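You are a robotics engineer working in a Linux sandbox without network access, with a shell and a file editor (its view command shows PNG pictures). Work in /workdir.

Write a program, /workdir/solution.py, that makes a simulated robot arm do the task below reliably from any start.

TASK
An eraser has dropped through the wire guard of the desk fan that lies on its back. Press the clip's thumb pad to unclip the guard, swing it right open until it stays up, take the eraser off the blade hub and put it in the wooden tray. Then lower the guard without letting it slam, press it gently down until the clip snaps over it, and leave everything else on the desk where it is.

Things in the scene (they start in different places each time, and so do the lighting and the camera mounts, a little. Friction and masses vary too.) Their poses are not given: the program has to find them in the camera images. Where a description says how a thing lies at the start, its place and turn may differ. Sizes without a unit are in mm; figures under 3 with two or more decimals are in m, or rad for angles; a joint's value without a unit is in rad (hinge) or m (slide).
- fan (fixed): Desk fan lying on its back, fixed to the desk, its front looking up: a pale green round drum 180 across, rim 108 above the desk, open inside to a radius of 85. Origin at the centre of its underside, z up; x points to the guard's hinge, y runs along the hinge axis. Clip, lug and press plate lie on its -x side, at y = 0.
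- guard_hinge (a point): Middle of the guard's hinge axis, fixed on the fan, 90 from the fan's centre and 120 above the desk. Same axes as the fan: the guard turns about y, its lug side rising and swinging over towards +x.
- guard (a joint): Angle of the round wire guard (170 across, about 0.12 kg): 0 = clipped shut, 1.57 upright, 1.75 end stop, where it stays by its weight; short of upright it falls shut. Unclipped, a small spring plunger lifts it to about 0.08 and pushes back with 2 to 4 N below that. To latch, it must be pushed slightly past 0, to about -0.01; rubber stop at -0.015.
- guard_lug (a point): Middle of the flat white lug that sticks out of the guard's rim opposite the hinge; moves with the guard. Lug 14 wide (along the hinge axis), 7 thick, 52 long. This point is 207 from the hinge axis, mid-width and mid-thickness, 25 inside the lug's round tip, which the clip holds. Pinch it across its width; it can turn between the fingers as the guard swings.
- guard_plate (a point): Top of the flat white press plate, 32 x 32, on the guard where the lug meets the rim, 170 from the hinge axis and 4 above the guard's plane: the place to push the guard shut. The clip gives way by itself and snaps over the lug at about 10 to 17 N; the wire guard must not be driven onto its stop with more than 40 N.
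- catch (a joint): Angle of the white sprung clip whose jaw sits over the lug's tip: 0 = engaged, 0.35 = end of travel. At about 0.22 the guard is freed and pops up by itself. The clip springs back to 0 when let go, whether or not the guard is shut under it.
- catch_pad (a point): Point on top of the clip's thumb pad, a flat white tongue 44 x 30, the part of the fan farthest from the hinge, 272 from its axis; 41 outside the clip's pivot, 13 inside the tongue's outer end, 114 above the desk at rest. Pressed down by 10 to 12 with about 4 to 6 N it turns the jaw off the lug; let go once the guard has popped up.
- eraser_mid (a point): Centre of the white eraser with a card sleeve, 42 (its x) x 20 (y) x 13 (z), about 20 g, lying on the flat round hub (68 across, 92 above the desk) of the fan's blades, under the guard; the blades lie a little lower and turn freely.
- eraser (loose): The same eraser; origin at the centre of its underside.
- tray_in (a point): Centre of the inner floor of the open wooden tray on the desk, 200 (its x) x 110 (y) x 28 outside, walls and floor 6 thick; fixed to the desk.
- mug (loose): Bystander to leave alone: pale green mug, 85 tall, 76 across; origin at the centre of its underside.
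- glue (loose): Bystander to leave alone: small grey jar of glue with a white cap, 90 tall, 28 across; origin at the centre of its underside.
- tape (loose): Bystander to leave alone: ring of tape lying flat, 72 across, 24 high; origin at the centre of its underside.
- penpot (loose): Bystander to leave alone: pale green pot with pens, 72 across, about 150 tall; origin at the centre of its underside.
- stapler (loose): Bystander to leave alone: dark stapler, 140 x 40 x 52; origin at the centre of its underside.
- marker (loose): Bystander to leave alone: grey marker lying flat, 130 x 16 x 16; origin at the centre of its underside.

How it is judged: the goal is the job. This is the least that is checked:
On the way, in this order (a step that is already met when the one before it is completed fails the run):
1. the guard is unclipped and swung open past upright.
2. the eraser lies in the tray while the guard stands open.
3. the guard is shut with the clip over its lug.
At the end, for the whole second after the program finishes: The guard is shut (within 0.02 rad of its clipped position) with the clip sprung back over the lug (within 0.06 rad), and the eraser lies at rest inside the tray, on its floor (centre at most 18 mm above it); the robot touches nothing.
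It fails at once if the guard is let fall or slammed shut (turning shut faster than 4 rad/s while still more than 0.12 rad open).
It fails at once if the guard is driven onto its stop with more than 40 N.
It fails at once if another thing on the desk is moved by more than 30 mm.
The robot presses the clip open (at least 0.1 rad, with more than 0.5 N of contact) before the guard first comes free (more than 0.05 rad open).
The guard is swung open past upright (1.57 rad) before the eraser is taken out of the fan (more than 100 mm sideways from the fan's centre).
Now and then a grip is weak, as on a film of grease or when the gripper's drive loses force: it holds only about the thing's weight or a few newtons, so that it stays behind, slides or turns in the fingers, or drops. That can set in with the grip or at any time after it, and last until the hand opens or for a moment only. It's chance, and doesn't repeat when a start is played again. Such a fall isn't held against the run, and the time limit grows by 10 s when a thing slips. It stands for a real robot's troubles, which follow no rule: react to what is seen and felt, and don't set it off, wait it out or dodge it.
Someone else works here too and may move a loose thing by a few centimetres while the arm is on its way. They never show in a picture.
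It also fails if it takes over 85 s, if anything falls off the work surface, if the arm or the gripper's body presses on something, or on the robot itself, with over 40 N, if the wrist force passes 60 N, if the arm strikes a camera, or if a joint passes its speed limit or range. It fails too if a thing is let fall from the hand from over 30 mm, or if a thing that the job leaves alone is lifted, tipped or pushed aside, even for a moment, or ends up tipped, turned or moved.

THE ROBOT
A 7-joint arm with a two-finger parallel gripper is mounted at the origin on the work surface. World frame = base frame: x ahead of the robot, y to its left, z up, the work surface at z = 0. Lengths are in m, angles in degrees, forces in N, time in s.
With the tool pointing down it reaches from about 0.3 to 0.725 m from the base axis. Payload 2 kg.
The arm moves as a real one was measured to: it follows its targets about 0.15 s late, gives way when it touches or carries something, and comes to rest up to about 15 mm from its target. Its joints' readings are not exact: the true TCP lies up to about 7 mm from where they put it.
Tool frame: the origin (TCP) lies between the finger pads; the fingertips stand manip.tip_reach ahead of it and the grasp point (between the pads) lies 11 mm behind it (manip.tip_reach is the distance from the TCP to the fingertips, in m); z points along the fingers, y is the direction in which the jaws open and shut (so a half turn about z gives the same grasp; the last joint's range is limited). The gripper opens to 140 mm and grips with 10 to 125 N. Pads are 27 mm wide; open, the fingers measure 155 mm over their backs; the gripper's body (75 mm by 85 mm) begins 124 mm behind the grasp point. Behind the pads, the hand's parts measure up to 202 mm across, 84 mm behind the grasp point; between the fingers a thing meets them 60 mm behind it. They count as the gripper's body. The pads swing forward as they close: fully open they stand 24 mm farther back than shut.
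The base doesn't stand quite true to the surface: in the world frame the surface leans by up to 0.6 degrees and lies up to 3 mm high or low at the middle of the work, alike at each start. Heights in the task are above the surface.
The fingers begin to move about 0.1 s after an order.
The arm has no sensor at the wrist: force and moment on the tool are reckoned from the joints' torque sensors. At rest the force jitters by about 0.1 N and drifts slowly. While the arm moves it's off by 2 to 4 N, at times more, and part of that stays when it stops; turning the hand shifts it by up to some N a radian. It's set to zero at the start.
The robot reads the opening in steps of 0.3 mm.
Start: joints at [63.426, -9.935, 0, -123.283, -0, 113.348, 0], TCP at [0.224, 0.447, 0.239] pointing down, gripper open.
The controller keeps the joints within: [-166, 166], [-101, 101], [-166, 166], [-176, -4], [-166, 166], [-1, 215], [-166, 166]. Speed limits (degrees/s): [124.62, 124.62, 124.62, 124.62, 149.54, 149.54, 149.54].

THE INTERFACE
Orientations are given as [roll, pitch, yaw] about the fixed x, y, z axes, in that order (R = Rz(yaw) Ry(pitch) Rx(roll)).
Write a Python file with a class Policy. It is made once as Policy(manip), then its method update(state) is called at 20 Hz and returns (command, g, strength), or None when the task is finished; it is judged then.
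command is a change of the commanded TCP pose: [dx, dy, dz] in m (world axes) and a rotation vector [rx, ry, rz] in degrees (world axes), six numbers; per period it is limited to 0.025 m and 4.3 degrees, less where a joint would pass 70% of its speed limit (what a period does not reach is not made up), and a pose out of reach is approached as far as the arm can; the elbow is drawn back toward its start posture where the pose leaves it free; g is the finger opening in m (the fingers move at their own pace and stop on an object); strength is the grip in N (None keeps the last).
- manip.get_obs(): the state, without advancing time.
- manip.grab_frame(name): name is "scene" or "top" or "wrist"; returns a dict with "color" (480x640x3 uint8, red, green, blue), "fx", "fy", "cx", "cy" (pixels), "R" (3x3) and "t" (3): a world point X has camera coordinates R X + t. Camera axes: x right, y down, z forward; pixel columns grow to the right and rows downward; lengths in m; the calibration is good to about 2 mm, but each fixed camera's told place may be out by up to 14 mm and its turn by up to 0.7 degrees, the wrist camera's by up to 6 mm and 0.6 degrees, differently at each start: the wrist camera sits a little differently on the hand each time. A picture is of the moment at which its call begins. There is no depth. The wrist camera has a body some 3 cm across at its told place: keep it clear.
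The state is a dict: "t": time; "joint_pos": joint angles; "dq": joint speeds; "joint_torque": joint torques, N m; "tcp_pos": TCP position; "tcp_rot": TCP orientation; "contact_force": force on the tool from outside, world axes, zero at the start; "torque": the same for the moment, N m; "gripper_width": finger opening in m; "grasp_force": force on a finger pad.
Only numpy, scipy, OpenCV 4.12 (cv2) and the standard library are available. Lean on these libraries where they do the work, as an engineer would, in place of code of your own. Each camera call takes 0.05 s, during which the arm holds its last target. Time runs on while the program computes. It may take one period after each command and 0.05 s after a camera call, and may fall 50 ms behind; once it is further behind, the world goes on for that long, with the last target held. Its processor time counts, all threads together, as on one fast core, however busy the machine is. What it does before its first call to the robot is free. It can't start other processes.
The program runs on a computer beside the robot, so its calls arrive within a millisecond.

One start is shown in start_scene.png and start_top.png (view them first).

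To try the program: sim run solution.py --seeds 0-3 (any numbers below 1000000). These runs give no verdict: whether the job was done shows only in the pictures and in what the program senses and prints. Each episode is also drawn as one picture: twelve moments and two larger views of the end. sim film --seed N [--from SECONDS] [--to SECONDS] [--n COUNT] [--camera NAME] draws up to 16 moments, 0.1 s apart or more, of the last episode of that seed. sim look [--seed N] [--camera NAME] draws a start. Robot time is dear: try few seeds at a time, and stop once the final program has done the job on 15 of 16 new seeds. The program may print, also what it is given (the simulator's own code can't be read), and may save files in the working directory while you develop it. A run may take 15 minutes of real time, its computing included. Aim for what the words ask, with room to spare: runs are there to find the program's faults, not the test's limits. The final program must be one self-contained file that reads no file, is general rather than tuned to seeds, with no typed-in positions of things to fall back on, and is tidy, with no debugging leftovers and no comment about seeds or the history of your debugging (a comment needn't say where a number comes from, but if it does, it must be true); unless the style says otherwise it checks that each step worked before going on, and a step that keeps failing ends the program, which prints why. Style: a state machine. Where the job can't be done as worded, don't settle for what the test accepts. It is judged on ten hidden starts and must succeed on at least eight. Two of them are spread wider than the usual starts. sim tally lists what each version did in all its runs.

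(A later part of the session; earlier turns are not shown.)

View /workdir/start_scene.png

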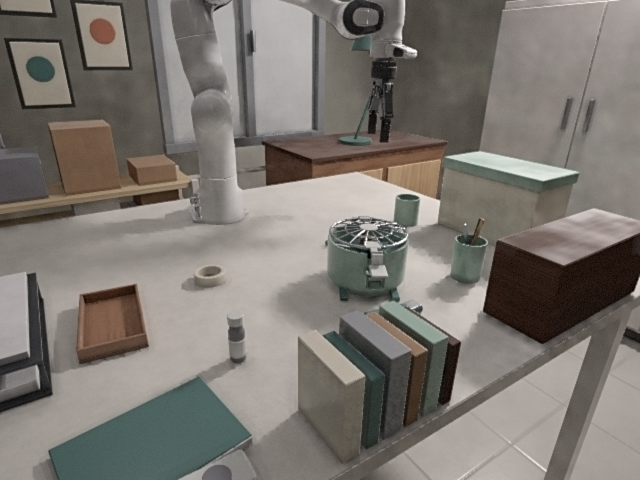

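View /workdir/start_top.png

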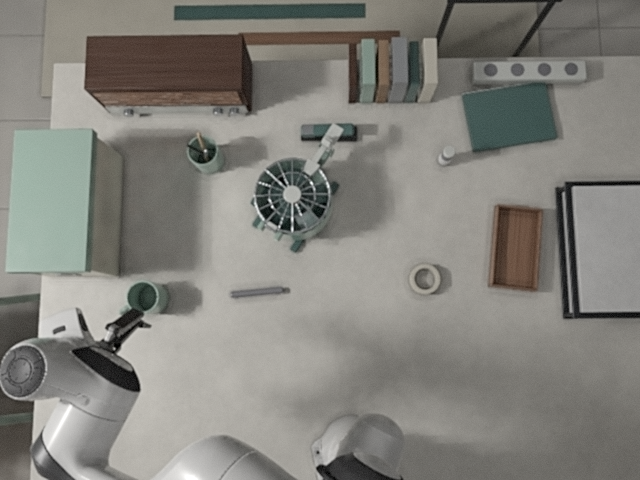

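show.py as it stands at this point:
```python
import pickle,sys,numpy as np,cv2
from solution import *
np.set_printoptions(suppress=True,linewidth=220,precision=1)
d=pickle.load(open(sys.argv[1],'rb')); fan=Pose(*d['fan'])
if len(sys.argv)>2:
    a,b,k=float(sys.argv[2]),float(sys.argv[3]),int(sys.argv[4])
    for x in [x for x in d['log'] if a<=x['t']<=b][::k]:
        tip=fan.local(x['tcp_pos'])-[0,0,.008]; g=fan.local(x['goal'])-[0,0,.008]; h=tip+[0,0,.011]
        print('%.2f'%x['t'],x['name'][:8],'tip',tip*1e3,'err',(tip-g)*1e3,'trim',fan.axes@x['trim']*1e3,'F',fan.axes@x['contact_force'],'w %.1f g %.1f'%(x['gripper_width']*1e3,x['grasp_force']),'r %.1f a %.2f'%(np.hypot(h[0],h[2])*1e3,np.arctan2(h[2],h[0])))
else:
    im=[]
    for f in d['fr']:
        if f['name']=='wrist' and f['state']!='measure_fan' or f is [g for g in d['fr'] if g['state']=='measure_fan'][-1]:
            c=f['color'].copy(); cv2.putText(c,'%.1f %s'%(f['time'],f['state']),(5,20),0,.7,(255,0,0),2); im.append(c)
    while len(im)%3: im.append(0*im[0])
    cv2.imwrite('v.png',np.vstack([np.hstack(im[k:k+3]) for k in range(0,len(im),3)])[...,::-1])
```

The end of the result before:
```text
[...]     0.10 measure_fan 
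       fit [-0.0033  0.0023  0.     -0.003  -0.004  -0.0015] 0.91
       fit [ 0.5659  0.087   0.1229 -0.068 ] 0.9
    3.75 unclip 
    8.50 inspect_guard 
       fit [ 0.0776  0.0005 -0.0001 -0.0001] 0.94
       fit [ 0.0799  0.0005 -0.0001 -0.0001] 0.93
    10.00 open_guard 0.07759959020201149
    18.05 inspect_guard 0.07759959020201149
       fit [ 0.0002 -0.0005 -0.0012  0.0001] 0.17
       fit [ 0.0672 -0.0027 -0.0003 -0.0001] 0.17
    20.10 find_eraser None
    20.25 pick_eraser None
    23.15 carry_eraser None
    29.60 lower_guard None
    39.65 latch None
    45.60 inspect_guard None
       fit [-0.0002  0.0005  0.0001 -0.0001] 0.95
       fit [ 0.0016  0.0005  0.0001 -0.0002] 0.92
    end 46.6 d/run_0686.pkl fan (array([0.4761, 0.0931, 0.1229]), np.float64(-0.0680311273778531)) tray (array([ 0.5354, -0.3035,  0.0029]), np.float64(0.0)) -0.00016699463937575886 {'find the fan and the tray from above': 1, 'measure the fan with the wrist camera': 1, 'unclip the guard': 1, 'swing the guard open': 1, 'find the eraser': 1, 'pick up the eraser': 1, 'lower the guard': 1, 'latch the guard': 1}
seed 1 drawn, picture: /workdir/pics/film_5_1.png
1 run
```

```bash
cd /workdir; python3 show.py d/run_0686.pkl 15 16.8 3; python3 show.py d/run_0686.pkl 20 46 3; python3 show.py d/run_0686.pkl
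```

View /workdir/v.png

View /workdir/pics/film_5_1.png

```text
15.00 open_gua tip [ 16.4  -1.9 203.5] err [42.7 -1.9  5.6] trim [ 7.9 -1.4  1.4] F [-4.  -2.6  1.7] w 12.7 g 25.6 r 215.1 a 1.49
15.15 open_gua tip [  0.6  -2.2 204.6] err [33.4 -2.2  7.3] trim [ 7.9 -1.4  1.4] F [-5.  -3.1  3.2] w 12.7 g 25.7 r 215.6 a 1.57
15.30 open_gua tip [-12.   -2.5 204.7] err [21.5 -2.5  7.5] trim [ 7.  -1.2  0.9] F [-5.4 -1.2  2.2] w 12.7 g 25.8 r 216.0 a 1.63
15.45 open_gua tip [-17.   -2.5 204.5] err [16.4 -2.5  7.3] trim [ 4.3 -0.8 -0.4] F [-4.5 -1.2  4. ] w 12.7 g 25.9 r 216.2 a 1.65
15.60 open_gua tip [-18.1  -2.5 204.4] err [15.3 -2.5  7.2] trim [ 1.5 -0.5 -1.6] F [-4.3 -1.9  5.4] w 12.7 g 26.1 r 216.2 a 1.65
15.75 open_gua tip [-19.9  -2.5 204.3] err [13.5 -2.5  7.1] trim [-1.2 -0.3 -2.7] F [-4.7 -1.9  6.1] w 12.7 g 26.2 r 216.2 a 1.66
15.90 open_gua tip [-22.9  -2.5 204.1] err [10.6 -2.5  6.9] trim [-3.9 -0.1 -3.6] F [-5.5 -2.2  6.3] w 12.7 g 26.2 r 216.3 a 1.68
16.05 open_gua tip [-26.1  -2.5 203.8] err [ 7.3 -2.5  6.6] trim [-6.6  0.  -4.3] F [-6.1 -2.5  7.6] w 12.7 g 26.3 r 216.4 a 1.69
16.20 open_gua tip [-29.1  -2.6 203.5] err [ 4.3 -2.6  6.3] trim [-9.2  0.1 -4.7] F [-5.9 -2.9  7.9] w 12.7 g 26.4 r 216.5 a 1.71
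16.35 open_gua tip [-32.   -2.6 203.2] err [ 1.4 -2.6  6. ] trim [-10.7   0.1  -4.9] F [-6.2 -2.8  7.9] w 12.7 g 26.4 r 216.6 a 1.72
16.50 open_gua tip [-34.4  -2.6 202.9] err [-1.  -2.6  5.7] trim [-11.    0.1  -5. ] F [-6.2 -2.8  7.9] w 12.7 g 26.4 r 216.7 a 1.73
16.65 open_gua tip [-36.6  -2.7 201.3] err [-3.2 -2.7  4. ] trim [-10.4   0.1  -4.9] F [-6.2 -0.7  1.6] w 22.5 g 0.0 r 215.4 a 1.74
16.80 open_gua tip [-42.8  -2.4 192.7] err [-9.4 -2.4 -4.7] trim [-7.8  0.4 -3.9] F [-6.8 -0.9 -0.4] w 42.0 g 0.0 r 208.1 a 1.78
20.00 inspect_ tip [189.1  -0.1  59.3] err [-0.9 -0.1 -0.7] trim [3.4 2.  0.3] F [-5.8 -1.  -0.5] w 42.0 g 0.0 r 201.7 a 0.36
20.25 pick_era tip [190.4   0.3  59.5] err [ 0.5  0.3 -0.5] trim [3.5 1.9 0.7] F [-6.2 -1.2 -0.4] w 42.0 g 0.0 r 203.0 a 0.35
20.40 pick_era tip [190.7   0.4  59.9] err [6.6 0.3 2.6] trim [3.2 1.7 0.8] F [-6.2 -1.2 -0.7] w 42.0 g 0.0 r 203.5 a 0.36
20.55 pick_era tip [190.5   0.3  59.6] err [24.9  0.  10.9] trim [2.8 1.6 0.8] F [-5.7 -1.1  0.3] w 42.0 g 0.0 r 203.1 a 0.35
20.70 pick_era tip [181.2  -0.   50.9] err [39.8 -0.6 13.4] trim [2.8 1.6 0.8] F [-5.2 -1.5  1.7] w 42.0 g 0.0 r 191.5 a 0.33
20.85 pick_era tip [160.8   2.9  36.6] err [43.4  2.  10.3] trim [2.8 1.6 0.8] F [-6.  -0.3 -0.7] w 42.0 g 0.0 r 167.7 a 0.29
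21.00 pick_era tip [135.    5.3  26. ] err [36.2  4.2  8.3] trim [2.8 1.6 0.8] F [-6.1  1.4  0.2] w 42.0 g 0.0 r 140.0 a 0.27
21.15 pick_era tip [110.5   4.7  17.7] err [17.4  3.5  2.6] trim [1.1 0.5 1.5] F [-7.5  0.7 -1.1] w 42.0 g 0.0 r 114.2 a 0.25
21.30 pick_era tip [96.1  3.1 13.9] err [ 3.2  1.9 -1.1] trim [-0.7 -0.7  2.3] F [-8.1  2.5 -0.4] w 42.0 g 0.0 r 99.3 a 0.25
21.45 pick_era tip [92.3  0.7 15.4] err [-0.7 -0.5  0.4] trim [-0.7 -0.8  2.5] F [-8.   2.   0.4] w 42.0 g 0.0 r 96.0 a 0.28
21.60 pick_era tip [92.1  0.1 16.4] err [-0.8 -1.1  1.6] trim [-0.3 -0.3  1.9] F [-7.8  2.4  0.6] w 42.0 g 0.0 r 96.1 a 0.29
21.80 pick_era tip [92.2  0.1 15.9] err [-0.7 -0.8  5.6] trim [0.  0.2 1.5] F [-7.7  2.3  0.7] w 42.0 g 0.0 r 96.0 a 0.28
21.95 pick_era tip [91.8 -0.1 14. ] err [-1.  -0.4 10.7] trim [0.5 0.7 1. ] F [-8.   2.1  0.8] w 42.0 g 0.0 r 95.1 a 0.27
22.10 pick_era tip [90.2 -0.4  8.2] err [-2.5 -0.3 12. ] trim [ 1.4  1.1 -0.1] F [-8.1  2.2  0.8] w 42.0 g 0.0 r 92.2 a 0.21
22.25 pick_era tip [89.9 -0.6  0.1] err [-2.6 -0.1 11. ] trim [ 2.7  1.5 -1. ] F [-7.9  1.6  0.8] w 42.0 g 0.0 r 90.6 a 0.12
22.40 pick_era tip [91.1 -0.5 -8.5] err [-1.4  0.1  9.4] trim [ 3.6  1.6 -1.2] F [-8.1  2.   0.9] w 42.0 g 0.0 r 91.1 a 0.03
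22.55 pick_era tip [ 92.4  -0.3 -16.3] err [-0.1  0.2  7.7] trim [ 3.8  1.6 -1. ] F [-8.2  2.   1. ] w 42.0 g 0.0 r 92.6 a -0.06
22.70 pick_era tip [ 93.2  -0.3 -23. ] err [0.6 0.3 2. ] trim [ 3.6  1.4 -0.7] F [-8.2  2.4  0.6] w 42.0 g 0.0 r 93.9 a -0.13
22.85 pick_era tip [ 93.5  -0.2 -25.9] err [ 1.   0.3 -0.9] trim [ 3.2  1.3 -0.3] F [-7.8  2.2  0.6] w 42.0 g 0.0 r 94.7 a -0.16
23.00 pick_era tip [ 93.7  -0.2 -25.9] err [ 1.2  0.4 -0.9] trim [2.7 1.1 0.1] F [-7.9  2.4  1. ] w 32.1 g 0.0 r 94.9 a -0.16
23.15 carry_er tip [ 93.9  -0.1 -25.7] err [ 1.4  0.4 -0.9] trim [2.1 1.  0.4] F [-8.4  2.5  1. ] w 18.7 g 22.4 r 95.1 a -0.15
23.30 carry_er tip [ 93.9  -0.1 -25.7] err [ 1.4  0.4 -9.7] trim [1.5 0.8 0.7] F [-7.9  2.6  1. ] w 18.7 g 22.4 r 95.0 a -0.15
23.45 carry_er tip [ 94.5   0.  -24.2] err [  2.    0.8 -36.7] trim [1.3 0.7 0.8] F [-8.1  2.8 -0.7] w 18.7 g 22.4 r 95.4 a -0.14
23.60 carry_er tip [101.6   1.8  -6.7] err [  9.2  11.4 -47.6] trim [1.3 0.7 0.8] F [-7.9  2.8 -2.3] w 18.7 g 22.4 r 101.7 a 0.04
23.75 carry_er tip [104.2  -0.4  29.5] err [ 12.3  37.9 -20.2] trim [1.3 0.7 0.8] F [-7.8  3.6  0.5] w 18.7 g 22.4 r 111.8 a 0.37
23.90 carry_er tip [102.  -21.8  52.6] err [10.7 53.6  2.6] trim [1.3 0.7 0.8] F [-8.5  4.2  1.1] w 18.7 g 22.4 r 120.2 a 0.56
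24.05 carry_er tip [102.2 -63.6  52.2] err [11.6 49.3  2.2] trim [1.3 0.7 0.8] F [-8.3  1.7 -1.2] w 18.7 g 22.4 r 120.2 a 0.55
24.20 carry_er tip [ 100.3 -105.5   47.3] err [10.2 44.9 -2.7] trim [1.3 0.7 0.8] F [-8.4  2.4 -0.4] w 18.7 g 22.4 r 116.0 a 0.53
24.35 carry_er tip [ 100.  -142.4   47.2] err [10.5 45.5 -2.8] trim [1.3 0.7 0.8] F [-8.5  2.4 -0. ] w 18.7 g 22.4 r 115.7 a 0.53
24.50 carry_er tip [  97.7 -180.2   47.8] err [ 8.9 45.1 -2.2] trim [1.3 0.7 0.8] F [-7.8  3.3 -0.8] w 18.7 g 22.4 r 114.0 a 0.54
24.65 carry_er tip [  92.7 -218.6   47.9] err [ 4.5 44.2 -2.1] trim [1.3 0.7 0.8] F [-7.3  2.8 -0.4] w 18.7 g 22.4 r 109.9 a 0.57
24.80 carry_er tip [  87.3 -255.7   49.6] err [-0.3 44.6 -0.4] trim [1.3 0.7 0.8] F [-8.9  2.7 -0. ] w 18.7 g 22.4 r 106.3 a 0.61
24.95 carry_er tip [  85.1 -293.6   51.7] err [-1.9 44.2  1.7] trim [1.3 0.7 0.8] F [-7.6  3.1 -0.7] w 18.7 g 22.4 r 105.7 a 0.63
25.10 carry_er tip [  84.8 -332.    51.3] err [-1.7 40.   4.6] trim [1.3 0.7 0.8] F [-7.2  3.2 -0.3] w 18.7 g 22.4 r 105.2 a 0.63
25.25 carry_er tip [  85.2 -368.7   49.3] err [-1.  20.8 22.5] trim [1.3 0.7 0.8] F [-8.3  2.7  1.3] w 18.7 g 22.4 r 104.3 a 0.62
25.40 carry_er tip [  81.4 -391.5   36.9] err [-4.7  0.2 45.4] trim [1.3 0.7 0.8] F [-8.4  0.3  1.9] w 18.7 g 22.4 r 94.5 a 0.53
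25.55 carry_er tip [  78.6 -394.1    6.5] err [-7.5 -2.4 51.2] trim [1.3 0.7 0.8] F [-7.8  1.1  0.4] w 18.7 g 22.4 r 80.6 a 0.22
25.70 carry_er tip [  81.2 -391.1  -34.4] err [-4.9  0.5 32.5] trim [1.3 0.7 0.8] F [-6.2  3.8 -0.5] w 18.7 g 22.4 r 84.5 a -0.28
25.85 carry_er tip [  81.2 -392.1  -66.9] err [-5.  -0.4  4.1] trim [2.7 0.7 2.1] F [-7.8  2.9 -2.2] w 18.7 g 22.4 r 98.5 a -0.60
26.00 carry_er tip [  82.7 -394.1  -75.6] err [-3.4 -2.4 -1.2] trim [4.6 1.6 4.5] F [-8.2  2.5 -0.4] w 18.7 g 22.4 r 105.0 a -0.66
26.15 carry_er tip [  86.  -393.1  -73. ] err [-0.1 -1.4 10.8] trim [5.1 2.5 5.6] F [-8.4  1.9 -0. ] w 18.7 g 22.4 r 106.0 a -0.62
26.30 carry_er tip [  87.1 -390.2  -74.3] err [ 1.   1.4 19.1] trim [4.7 2.3 3.9] F [-7.9  1.9  0.1] w 18.7 g 22.4 r 107.7 a -0.63
26.45 carry_er tip [  86.5 -389.4  -82.9] err [ 0.3  2.2 18.7] trim [4.4 1.3 1.2] F [-8.1  1.7  0.2] w 18.7 g 22.4 r 112.5 a -0.69
26.60 carry_er tip [  85.3 -390.4  -97. ] err [-0.8  1.2  6. ] trim [ 4.7  0.6 -0.7] F [-8.   2.  -0.7] w 18.7 g 22.4 r 121.1 a -0.79
26.75 carry_er tip [  85.8 -391.6 -105.7] err [-0.3  0.1 -2.7] trim [ 4.9  0.4 -0.3] F [-8.2  1.4 -0.7] w 18.7 g 22.4 r 127.7 a -0.83
26.90 carry_er tip [  86.9 -391.6 -106.2] err [ 0.8  0.1 -1.2] trim [4.7 0.3 0.2] F [-8.   1.6  0.3] w 18.7 g 22.4 r 128.9 a -0.83
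27.05 carry_er tip [  87.4 -391.  -106.3] err [1.3 0.7 1.7] trim [4.2 0.1 0.2] F [-8.1  1.5  0.1] w 18.7 g 22.4 r 129.3 a -0.83
27.20 carry_er tip [  87.5 -390.5 -106.6] err [1.4 1.1 4.4] trim [ 3.6 -0.3  0.2] F [-8.   1.3  0. ] w 18.7 g 22.4 r 129.6 a -0.83
27.35 carry_er tip [  87.1 -390.6 -108.3] err [1.  1.1 5.7] trim [ 3.1 -0.8  0.2] F [-8.   1.4  0.2] w 18.7 g 22.4 r 130.6 a -0.84
27.50 carry_er tip [  87.3 -391.  -110.5] err [1.2 0.7 4.5] trim [ 2.7 -1.2  0.2] F [-9.5  2.1  6.1] w 18.7 g 23.1 r 132.4 a -0.85
27.65 carry_er tip [  87.  -390.9 -112. ] err [0.9 0.8 3. ] trim [ 2.2 -1.5  0.2] F [-8.3  1.5 -0. ] w 40.2 g 0.0 r 133.3 a -0.86
27.80 carry_er tip [  86.5 -390.9 -114.5] err [ 0.4  0.7 -0.3] trim [ 2.  -1.9  0.2] F [-8.4  2.1  1.9] w 42.0 g 1.1 r 134.9 a -0.87
27.95 carry_er tip [  86.5 -391.  -114.6] err [ 0.3  0.7 -9. ] trim [ 1.8 -2.2  0.2] F [-8.9  2.6  3.2] w 42.0 g 1.5 r 134.9 a -0.88
28.10 carry_er tip [  86.9 -391.7 -113.3] err [  0.8  -0.  -26.8] trim [ 1.7 -2.3  0.2] F [-8.1  2.1 -0.8] w 42.0 g 0.0 r 134.3 a -0.87
28.25 carry_er tip [  93.1 -395.5 -101.1] err [  7.   -3.8 -35.1] trim [ 1.7 -2.3  0.2] F [-7.6  1.8 -1.7] w 42.0 g 0.0 r 129.5 a -0.77
28.40 carry_er tip [  98.1 -397.4  -77.8] err [ 12.   -5.7 -24.4] trim [ 1.7 -2.3  0.2] F [-7.   1.1 -0.2] w 42.0 g 0.0 r 118.6 a -0.60
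28.55 carry_er tip [  97.2 -396.2  -57.4] err [11.1 -4.6 -6.4] trim [-1.1  0.1  0.2] F [-8.4  1.5  0.5] w 42.0 g 0.0 r 107.7 a -0.45
28.70 carry_er tip [  95.2 -394.6  -51. ] err [ 9.1 -3.  -0. ] trim [-3.9  1.8  0.2] F [-8.1  1.6 -0.3] w 42.0 g 0.0 r 103.3 a -0.40
28.85 carry_er tip [  92.6 -392.7  -53.6] err [ 6.5 -1.  -2.6] trim [-6.7  2.6  0.9] F [-8.1  1.8 -0.9] w 42.0 g 0.0 r 101.9 a -0.43
29.00 carry_er tip [  90.  -391.8  -55.6] err [ 3.9 -0.2 -4.6] trim [-8.8  2.7  2.8] F [-7.5  2.4 -1. ] w 42.0 g 0.0 r 100.4 a -0.46
29.15 carry_er tip [  88.3 -392.2  -54.1] err [ 2.2 -0.5 -3.1] trim [-10.    2.9   4.5] F [-7.2  2.8 -1.2] w 42.0 g 0.0 r 98.3 a -0.45
29.30 carry_er tip [  87.2 -392.3  -51.3] err [ 1.1 -0.6 -0.3] trim [-10.7   3.2   5. ] F [-7.9  2.7 -0.9] w 42.0 g 0.0 r 96.1 a -0.43
29.45 carry_er tip [  86.2 -391.6  -49.8] err [0.  0.  1.2] trim [-10.8   3.3   4.6] F [-7.9  2.4 -0.9] w 42.0 g 0.0 r 94.5 a -0.42
29.60 lower_gu tip [  85.3 -391.   -50.1] err [-0.8  0.5  0.7] trim [-10.6   3.1   4.2] F [-7.6  2.5 -0.6] w 42.0 g 0.0 r 93.8 a -0.43
29.80 lower_gu tip [  84.8 -390.8  -50.6] err [ 0.8 -6.  -7.5] trim [-10.    2.7   4. ] F [-7.7  2.1 -0.5] w 42.0 g 0.0 r 93.6 a -0.44
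29.95 lower_gu tip [  85.9 -388.8  -48.5] err [  8.8 -25.5 -30.3] trim [-10.    2.7   4. ] F [-7.8  1.2 -1.8] w 42.0 g 0.0 r 93.7 a -0.41
30.10 lower_gu tip [  86.1 -374.   -33. ] err [ 17.8 -38.8 -47. ] trim [-10.    2.7   4. ] F [-8.7  0.4 -1.7] w 42.0 g 0.0 r 88.8 a -0.25
30.25 lower_gu tip [  81.3 -345.     2.1] err [ 22.  -38.  -44.5] trim [-10.    2.7   4. ] F [-7.5  2.3 -0.9] w 42.0 g 0.0 r 82.4 a 0.16
30.40 lower_gu tip [  70.5 -312.4   41.4] err [ 20.  -33.6 -37.7] trim [-10.    2.7   4. ] F [-7.   2.7  0.1] w 42.0 g 0.0 r 87.8 a 0.64
30.55 lower_gu tip [  58.1 -282.9   75.2] err [ 16.5 -32.3 -36.4] trim [-10.    2.7   4. ] F [-7.7  1.3 -0.4] w 42.0 g 0.0 r 104.0 a 0.98
30.70 lower_gu tip [  47.6 -255.2  106.9] err [ 15.  -32.9 -37.3] trim [-10.    2.7   4. ] F [-7.3  1.3 -0.5] w 42.0 g 0.0 r 127.1 a 1.19
30.85 lower_gu tip [  36.4 -227.7  137.3] err [ 12.7 -33.5 -39.4] trim [-10.    2.7   4. ] F [-6.6  0.8 -0.2] w 42.0 g 0.0 r 152.7 a 1.33
31.00 lower_gu tip [  25.2 -200.7  169.6] err [ 10.4 -34.8 -39.5] trim [-10.    2.7   4. ] F [-7.   0.2 -0.3] w 42.0 g 0.0 r 182.3 a 1.43
31.15 lower_gu tip [  15.2 -174.2  202.9] err [ 10.1 -38.9 -32.9] trim [-10.    2.7   4. ] F [-7.6  0.9 -0.3] w 42.0 g 0.0 r 214.5 a 1.50
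31.30 lower_gu tip [   5.6 -144.9  232.9] err [ 12.4 -47.3 -13.1] trim [-10.    2.7   4. ] F [-6.6 -1.7  0.9] w 42.0 g 0.0 r 243.9 a 1.55
31.45 lower_gu tip [  -5.  -108.9  249.4] err [ 14.9 -53.    2.8] trim [-10.    2.7   4. ] F [-6.5 -1.4  1.5] w 42.0 g 0.0 r 260.5 a 1.59
31.60 lower_gu tip [-16.8 -65.5 252.7] err [ 15.  -47.    6.1] trim [-10.    2.7   4. ] F [-7.1 -0.1  0.8] w 42.0 g 0.0 r 264.2 a 1.63
31.75 lower_gu tip [-28.9 -23.8 251.8] err [  8.3 -22.3   5.2] trim [-10.    2.7   4. ] F [-6.4  1.  -0.7] w 42.0 g 0.0 r 264.4 a 1.68
31.90 lower_gu tip [-37.9   0.1 251.6] err [-0.3  0.1  5. ] trim [-9.5  1.2  2.5] F [-7.1  2.2 -0.4] w 42.0 g 0.0 r 265.4 a 1.71
32.05 lower_gu tip [-40.    2.  251.3] err [-2.4  2.   4.7] trim [-8.5 -0.2  0.2] F [-6.3  1.2  0.4] w 42.0 g 0.0 r 265.4 a 1.72
32.20 lower_gu tip [-40.7  -2.7 248.8] err [-3.  -2.7  2.2] trim [-7.3  0.4 -1.2] F [-6.5 -0.3 -0.3] w 42.0 g 0.0 r 263.0 a 1.73
32.35 lower_gu tip [-42.1  -2.5 247.2] err [-4.5 -2.5  0.5] trim [-5.5  1.7 -1.6] F [-6.5 -0.   0. ] w 42.0 g 0.0 r 261.6 a 1.73
32.50 lower_gu tip [-43.1   0.1 246.9] err [-5.5  0.1  0.2] trim [-3.1  2.  -1.7] F [-6.7  0.3  0.5] w 42.0 g 0.0 r 261.4 a 1.74
32.65 lower_gu tip [-43.4   1.3 245.9] err [-5.8  1.3 -0.8] trim [-0.5  1.6 -1.6] F [-6.7 -0.2  0.4] w 42.0 g 0.0 r 260.5 a 1.74
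32.80 lower_gu tip [-43.2   1.2 244.3] err [-5.6  1.2 -2.4] trim [ 2.   1.  -0.8] F [-6.8 -0.1  0.5] w 42.0 g 0.0 r 258.9 a 1.74
32.95 lower_gu tip [-42.2   0.7 243.7] err [-4.6  0.7 -3. ] trim [4.3 0.7 0.6] F [-6.9 -0.2  0.5] w 42.0 g 0.0 r 258.1 a 1.74
33.10 lower_gu tip [-39.7   0.5 245.1] err [-2.1  0.5 -1.3] trim [5.6 0.4 1.5] F [-7.3 -0.3  0.3] w 42.0 g 0.0 r 259.1 a 1.72
33.25 lower_gu tip [-37.2   0.6 246.3] err [0.4 0.6 5.5] trim [5.8 0.2 1.8] F [-7.1 -0.3  0.8] w 42.0 g 0.0 r 259.9 a 1.71
33.40 lower_gu tip [-36.6   0.5 244.7] err [ 1.   0.5 12.8] trim [ 5.4 -0.   1.6] F [-6.9 -0.7  0.8] w 42.0 g 0.0 r 258.4 a 1.71
33.55 lower_gu tip [-36.    0.8 239.1] err [ 1.6  0.8 16. ] trim [ 4.8 -0.4 -0. ] F [-7.  -0.3  1.1] w 42.0 g 0.0 r 252.7 a 1.71
33.70 lower_gu tip [-36.    0.8 228.2] err [ 1.6  0.8 13.9] trim [ 4.  -0.7 -1.4] F [-6.3 -0.4  0.2] w 42.0 g 0.0 r 241.9 a 1.72
33.85 lower_gu tip [-36.3   0.6 216.9] err [ 1.3  0.6 11.4] trim [ 3.4 -1.  -1.6] F [-6.3 -0.1 -0.2] w 42.0 g 0.0 r 230.7 a 1.73
34.00 lower_gu tip [-36.4   0.5 207. ] err [1.2 0.5 9.2] trim [ 2.8 -1.3 -1.1] F [-5.4 -0.8  0. ] w 42.0 g 0.0 r 221.0 a 1.74
34.15 lower_gu tip [-36.6   0.4 198.7] err [1.  0.4 2.1] trim [ 2.4 -1.5 -0.5] F [-5.4 -0.2 -0.3] w 42.0 g 0.0 r 212.9 a 1.74
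34.30 lower_gu tip [-36.8   0.3 195.3] err [ 0.8  0.3 -1.4] trim [ 2.  -1.6  0. ] F [-5.5 -0.5  0.1] w 42.0 g 0.0 r 209.5 a 1.75
34.45 lower_gu tip [-36.9   0.2 196.7] err [0.8 0.2 0.1] trim [ 2.  -1.6  0. ] F [-5.7 -0.5  0.5] w 42.0 g 0.0 r 211.0 a 1.75
34.60 lower_gu tip [-36.1  -3.1 198. ] err [ 1.5 -3.1  1.4] trim [ 2.  -1.6  0. ] F [-4.7  2.6 -6.1] w 12.9 g 23.0 r 212.1 a 1.74
34.75 lower_gu tip [-36.6  -2.6 197.8] err [-0.8 -2.6  1. ] trim [ 2.  -1.6  0. ] F [-6.2 -1.6  1. ] w 12.9 g 23.9 r 212.0 a 1.74
34.90 lower_gu tip [-36.7  -2.7 197.9] err [-10.5  -2.7   0. ] trim [ 2.  -1.6  0. ] F [-5.9 -1.   0.3] w 12.9 g 23.9 r 212.1 a 1.74
35.05 lower_gu tip [-34.9  -2.8 198.1] err [-24.6  -2.8  -0.7] trim [ 2.  -1.6  0. ] F [-8.  -0.1  2.5] w 12.9 g 24.2 r 212.0 a 1.74
35.20 lower_gu tip [-26.6  -2.6 199.3] err [-32.7  -2.6   0.8] trim [ 2.  -1.6  0. ] F [-9.   0.7  3.4] w 12.9 g 24.4 r 212.0 a 1.70
35.35 lower_gu tip [ -9.5  -2.3 200.8] err [-31.9  -2.3   3.8] trim [ 2.  -1.6  0. ] F [-8.4 -0.1  4.6] w 12.9 g 24.7 r 212.0 a 1.62
35.50 lower_gu tip [  9.3  -2.1 200.8] err [-29.3  -2.1   6.6] trim [ 2.  -1.6  0. ] F [-7.7  0.1  5.8] w 12.9 g 24.8 r 212.0 a 1.53
35.65 lower_gu tip [ 27.2  -1.8 199.4] err [-27.2  -1.8   9.1] trim [ 2.  -1.6  0. ] F [-7.1  0.1  6.3] w 12.9 g 24.9 r 212.1 a 1.44
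35.80 lower_gu tip [ 44.4  -1.6 196.6] err [-25.6  -1.6  11.5] trim [ 2.  -1.6  0. ] F [-6.8  0.5  7.6] w 12.9 g 25.0 r 212.3 a 1.36
35.95 lower_gu tip [ 61.4  -1.4 192.4] err [-23.7  -1.4  13.8] trim [ 2.  -1.6  0. ] F [-5.7  0.5  8.2] w 12.9 g 25.1 r 212.5 a 1.28
36.10 lower_gu tip [ 78.   -1.2 187. ] err [-21.7  -1.2  15.8] trim [ 2.  -1.6  0. ] F [-5.3  0.6  7.5] w 12.9 g 25.4 r 212.8 a 1.20
36.25 lower_gu tip [ 94.1  -1.  180.2] err [-19.5  -1.   17.7] trim [ 2.  -1.6  0. ] F [-5.2  0.8  7.8] w 12.9 g 25.5 r 213.1 a 1.11
36.40 lower_gu tip [109.8  -0.7 172.1] err [-17.   -0.7  19.3] trim [ 2.  -1.6  0. ] F [-3.6  0.3  7.9] w 12.9 g 25.7 r 213.5 a 1.03
36.55 lower_gu tip [124.7  -0.5 162.7] err [-14.5  -0.5  20.7] trim [ 2.  -1.6  0. ] F [-2.5  0.2  6.4] w 12.9 g 25.7 r 213.9 a 0.95
36.70 lower_gu tip [138.9  -0.3 152.2] err [-11.8  -0.3  21.8] trim [ 2.  -1.6  0. ] F [-1.8 -0.1  7.4] w 12.9 g 25.6 r 214.3 a 0.87
36.85 lower_gu tip [152.2  -0.  140.6] err [-9.1 -0.  22.7] trim [ 2.  -1.6  0. ] F [-1.6 -0.4  6.4] w 12.9 g 25.5 r 214.8 a 0.78
37.00 lower_gu tip [164.5   0.2 128. ] err [-6.4  0.2 23.4] trim [ 2.  -1.6  0. ] F [-0.8 -0.8  6.7] w 12.9 g 25.4 r 215.3 a 0.70
37.15 lower_gu tip [175.6   0.3 114.6] err [-3.9  0.3 24. ] trim [ 2.  -1.6  0. ] F [-0.1 -0.1  5.3] w 12.9 g 25.3 r 215.8 a 0.62
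37.30 lower_gu tip [185.5   0.5 100.4] err [-1.3  0.5 24.5] trim [ 2.  -1.6  0. ] F [ 0.9 -0.   4.9] w 12.9 g 25.2 r 216.4 a 0.54
37.45 lower_gu tip [194.3   0.6  85.6] err [ 1.2  0.6 24.9] trim [ 2.  -1.6  0. ] F [1.6 0.1 4.3] w 12.9 g 25.2 r 217.0 a 0.46
37.60 lower_gu tip [201.8   0.8  70.2] err [ 3.8  0.8 25.1] trim [ 2.  -1.6  0. ] F [0.9 0.1 3.9] w 12.9 g 25.1 r 217.6 a 0.38
37.75 lower_gu tip [208.2   0.9  54.3] err [ 6.3  0.9 25.1] trim [ 2.  -1.6  0. ] F [ 1.8 -0.   3.6] w 12.9 g 25.0 r 218.2 a 0.30
37.90 lower_gu tip [213.2   1.   38.1] err [ 8.9  1.  23.4] trim [ 2.  -1.6  0. ] F [1.7 1.  2.7] w 12.9 g 24.9 r 218.8 a 0.23
38.05 lower_gu tip [216.8   1.   22.3] err [11.7  1.  14.2] trim [ 2.  -1.6  0. ] F [1.8 0.8 1.8] w 12.9 g 24.9 r 219.4 a 0.15
38.20 lower_gu tip [218.3   1.1  13.3] err [13.1  1.1  5.8] trim [ 2.  -1.6 -0.4] F [-0.5  0.1  7.5] w 12.9 g 28.1 r 219.7 a 0.11
38.35 lower_gu tip [218.4   1.1  13.5] err [13.2  1.1  6. ] trim [ 2.2 -1.6 -2.4] F [-1.4 -0.2  5.5] w 12.9 g 27.2 r 219.8 a 0.11
38.50 lower_gu tip [218.4   1.1  13.5] err [13.2  1.1  6. ] trim [ 2.4 -1.6 -4.6] F [-1.5 -0.3  5.8] w 12.9 g 27.2 r 219.8 a 0.11
38.65 lower_gu tip [218.4   1.1  13.3] err [13.2  1.1  5.8] trim [ 2.6 -1.6 -6.7] F [-1.4 -0.2  7.3] w 12.9 g 27.7 r 219.7 a 0.11
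38.80 lower_gu tip [218.3   1.1  13.2] err [13.1  1.1  5.6] trim [ 2.7 -1.6 -8.7] F [-1.3 -0.2  9. ] w 12.9 g 28.2 r 219.7 a 0.11
38.95 lower_gu tip [218.3   1.   13. ] err [13.1  1.   5.5] trim [  2.9  -1.6 -10.6] F [-1.3 -0.2 10.5] w 12.9 g 28.8 r 219.6 a 0.11
39.10 lower_gu tip [218.3   1.   12.7] err [13.1  1.   5.2] trim [  3.1  -1.6 -12.5] F [-0.4  0.2 10.4] w 12.9 g 28.6 r 219.5 a 0.11
39.25 lower_gu tip [218.6   1.   10.5] err [13.4  1.   3. ] trim [  3.2  -1.6 -13.6] F [-1.   0.2 11.4] w 12.9 g 29.4 r 219.6 a 0.10
39.40 lower_gu tip [218.6   1.   10. ] err [13.5  1.   2.5] trim [  3.2  -1.6 -14.2] F [-1.2  0.1 12.1] w 12.9 g 29.6 r 219.7 a 0.10
39.55 lower_gu tip [213.3   0.3   3.3] err [ 8.2  0.3 -4.2] trim [  3.2  -1.6 -13.6] F [-5.9  0.6  1.1] w 35.2 g 0.0 r 213.8 a 0.07
39.70 latch tip [206.7  -0.8  -9.4] err [  1.5  -0.8 -19. ] trim [  2.5  -1.4 -10.9] F [-5.7  0.3 -0.8] w 42.0 g 0.0 r 206.7 a 0.01
39.85 latch tip [207.5  -0.7  -8.1] err [  2.3  -0.7 -30.4] trim [ 1.7 -1.  -8.2] F [-6.3  0.3 -0.9] w 42.0 g 0.0 r 207.5 a 0.01
40.00 latch tip [212.8   0.2   2.5] err [  7.7   0.2 -34.6] trim [ 1.2 -0.9 -7.3] F [-6.1  0.3 -1.4] w 42.0 g 0.0 r 213.2 a 0.06
40.15 latch tip [215.5   0.8  21.2] err [ 17.1   0.8 -24.1] trim [-0.6 -1.1 -5.5] F [-5.7  0.3  0.3] w 42.0 g 0.0 r 217.9 a 0.15
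40.30 latch tip [212.1   0.8  35.9] err [28.1  0.8 -9.6] trim [-2.4 -1.3 -3.7] F [-6.3 -0.2  0.2] w 42.0 g 0.0 r 217.2 a 0.22
40.45 latch tip [201.7   1.4  40.3] err [30.5  1.4 -5.3] trim [-3.3 -1.4 -2.9] F [-5.8  0.4  0.7] w 42.0 g 0.0 r 208.1 a 0.25
40.60 latch tip [183.1   1.   38.9] err [14.   1.  -6.6] trim [-6.  -1.8 -0.3] F [-5.4  0.5 -0.1] w 42.0 g 0.0 r 189.8 a 0.27
40.75 latch tip [170.1  -0.3  42.3] err [ 1.  -0.3 -3.3] trim [-7.6 -1.9  1.9] F [-6.   0.1 -0.2] w 32.1 g 0.0 r 178.3 a 0.30
40.90 latch tip [165.4  -1.3  46.5] err [-3.7 -1.3  1. ] trim [-6.5 -1.4  2. ] F [-5.2  0.6  0.3] w 0.3 g 0.0 r 175.1 a 0.33
41.05 latch tip [164.4  -1.5  47. ] err [-4.8 -1.5  4.6] trim [-4.4 -0.8  1.3] F [-5.   0.4 -0. ] w 0.0 g 0.0 r 174.3 a 0.34
41.20 latch tip [163.4  -1.6  46. ] err [-5.7 -1.6 11.8] trim [-2.  -0.1  0.7] F [-4.7  0.3  0.8] w 0.0 g 0.0 r 173.1 a 0.34
41.35 latch tip [163.   -1.6  40.3] err [-6.1 -1.6 13.6] trim [ 0.6  0.7 -0.6] F [-5.6  0.5  1.2] w 0.0 g 0.0 r 170.9 a 0.31
41.50 latch tip [165.   -1.   29.7] err [-4.1 -1.   4.2] trim [ 2.8  1.2 -1.6] F [-6.3  0.4  0.9] w 0.0 g 0.0 r 170.0 a 0.24
41.65 latch tip [167.3  -0.3  22.3] err [-1.8 -0.3 -3.2] trim [ 4.   1.5 -0.7] F [-6.3  0.3  0.2] w 0.0 g 0.0 r 170.6 a 0.20
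41.80 latch tip [168.4  -0.1  22.3] err [-0.7 -0.1 -3.3] trim [4.4 1.5 0.9] F [-6.5 -0.1  1.1] w 0.0 g 0.0 r 171.7 a 0.20
41.95 latch tip [170.    0.2  23.9] err [ 0.8  0.2 -1.7] trim [4.3 1.5 1.9] F [-6.4  0.1  0.7] w 0.0 g 0.0 r 173.5 a 0.20
42.10 latch tip [171.    0.4  25.1] err [ 1.9  0.4 -0.5] trim [3.6 1.3 2.2] F [-6.3  0.3  0.7] w 0.0 g 0.0 r 174.8 a 0.21
42.25 latch tip [171.2   0.5  25.2] err [ 2.   0.5 -0.4] trim [2.7 1.1 2.4] F [-6.4  0.2  0.6] w 0.0 g 0.0 r 174.9 a 0.21
42.40 latch tip [171.2   0.5  25.2] err [ 2.   0.5 -0.4] trim [1.8 0.9 2.6] F [-6.4  0.2  0.6] w 0.0 g 0.0 r 174.9 a 0.21
42.55 latch tip [171.2   0.5  25.2] err [ 2.   0.5 -0.4] trim [0.9 0.7 2.8] F [-6.2  0.3  0.5] w 0.0 g 0.0 r 174.9 a 0.21
42.70 latch tip [171.2   0.5  25.2] err [2.  0.5 0.6] trim [-0.   0.5  2.9] F [-6.3  0.3  0.6] w 0.0 g 0.0 r 174.9 a 0.21
42.85 latch tip [171.2   0.5  25.2] err [2.  0.5 3.6] trim [-1.   0.3  2.9] F [-6.5  0.1  0.6] w 0.0 g 0.0 r 175.0 a 0.21
43.00 latch tip [170.7   0.4  24.7] err [1.5 0.4 6.1] trim [-1.8  0.1  2.9] F [-6.2  0.2  0.9] w 0.0 g 0.0 r 174.4 a 0.21
43.15 latch tip [168.1  -0.1  21.9] err [-1.  -0.1  6.4] trim [-1.7  0.   2.9] F [-6.4  0.3  0.9] w 0.0 g 0.0 r 171.3 a 0.19
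43.30 latch tip [166.2  -0.5  19.1] err [-3.  -0.5  6.6] trim [-0.6  0.2  2.9] F [-6.4  0.7  0.6] w 0.0 g 0.0 r 168.9 a 0.18
43.45 latch tip [165.9  -0.5  17.6] err [-3.2 -0.5  8. ] trim [0.3 0.4 2.9] F [-7.1  0.3  3.3] w 0.0 g 1.4 r 168.4 a 0.17
43.60 latch tip [165.9  -0.5  17.5] err [-3.2 -0.5 10.9] trim [0.3 0.4 2.9] F [-7.   0.3  4.2] w 0.0 g 1.8 r 168.3 a 0.17
43.75 latch tip [166.   -0.5  16.1] err [-3.1 -0.5 12.6] trim [0.3 0.4 2.9] F [-6.8 -0.2  4.5] w 0.0 g 2.1 r 168.2 a 0.16
43.90 latch tip [166.2  -0.5  13.8] err [-3.  -0.5 13.2] trim [0.3 0.4 2.9] F [-6.6 -0.7  5.8] w 0.0 g 2.6 r 168.0 a 0.15
44.05 latch tip [166.3  -0.5  11.8] err [-2.9 -0.5 14.2] trim [0.3 0.4 2.9] F [-7.1 -0.8  7.1] w 0.0 g 3.2 r 167.8 a 0.14
44.20 latch tip [166.3  -0.4  10.1] err [-2.8 -0.4 15.6] trim [0.3 0.4 2.9] F [-7.  -1.   8.4] w 0.0 g 3.7 r 167.7 a 0.13
44.35 latch tip [166.4  -0.4   7.7] err [-2.7 -0.4 16.1] trim [0.3 0.4 2.9] F [-6.5 -0.9  5.2] w 0.0 g 2.0 r 167.5 a 0.11
44.50 latch tip [166.7  -0.3  -0.3] err [-2.4 -0.3 10.2] trim [0.3 0.4 2.9] F [-12.2  -1.5  31.3] w 0.0 g 19.3 r 167.1 a 0.06
44.65 latch tip [166.8  -0.3   0. ] err [-2.3 -0.3 10.5] trim [0.3 0.4 2.9] F [-8.7 -1.2  8.2] w 0.0 g 4.0 r 167.2 a 0.07
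44.80 latch tip [166.9  -0.3   0.1] err [-2.3 -0.3 10.3] trim [0.3 0.4 2.9] F [-8.7 -1.2  8.3] w 0.0 g 4.1 r 167.2 a 0.07
44.95 latch tip [166.8  -0.3   0. ] err [-2.3 -0.3  5.4] trim [0.3 0.4 2.9] F [-8.6 -1.2  8.1] w 0.0 g 4.1 r 167.2 a 0.07
45.10 latch tip [166.9  -0.3   0.2] err [ -2.2  -0.3 -10.5] trim [0.3 0.4 2.9] F [-8.2 -1.1  4.6] w 0.0 g 2.4 r 167.3 a 0.07
45.25 latch tip [168.7   0.1   4.1] err [ -0.4   0.1 -26.7] trim [0.3 0.4 2.9] F [-5.3 -0.  -1.1] w 0.0 g 0.0 r 169.4 a 0.09
45.40 latch tip [177.3   1.7  21.7] err [  8.2   1.7 -21.6] trim [0.3 0.4 2.9] F [-4.   0.3 -0.6] w 0.0 g 0.0 r 180.3 a 0.18
45.55 latch tip [178.3   1.8  41.5] err [ 9.1  1.8 -4.1] trim [0.3 0.4 2.9] F [-5.4 -0.   0.6] w 0.0 g 0.0 r 185.8 a 0.29
45.70 inspect_ tip [176.7   1.5  48. ] err [5.3 1.5 0.8] trim [-2.3 -0.3  1.8] F [-6.  -0.8  0.2] w 0.0 g 0.0 r 186.2 a 0.32
45.85 inspect_ tip [175.6   1.3  47.5] err [-5.9  1.3 -6.6] trim [-5.  -0.9  1. ] F [-5.8 -0.9 -0.8] w 34.9 g 0.0 r 185.1 a 0.32
46.00 inspect_ tip [177.3   1.3  50.2] err [-11.9   1.3  -9.3] trim [-5.9 -1.5  1.2] F [-7.  -0.7 -1.6] w 42.0 g 0.0 r 187.6 a 0.33
```

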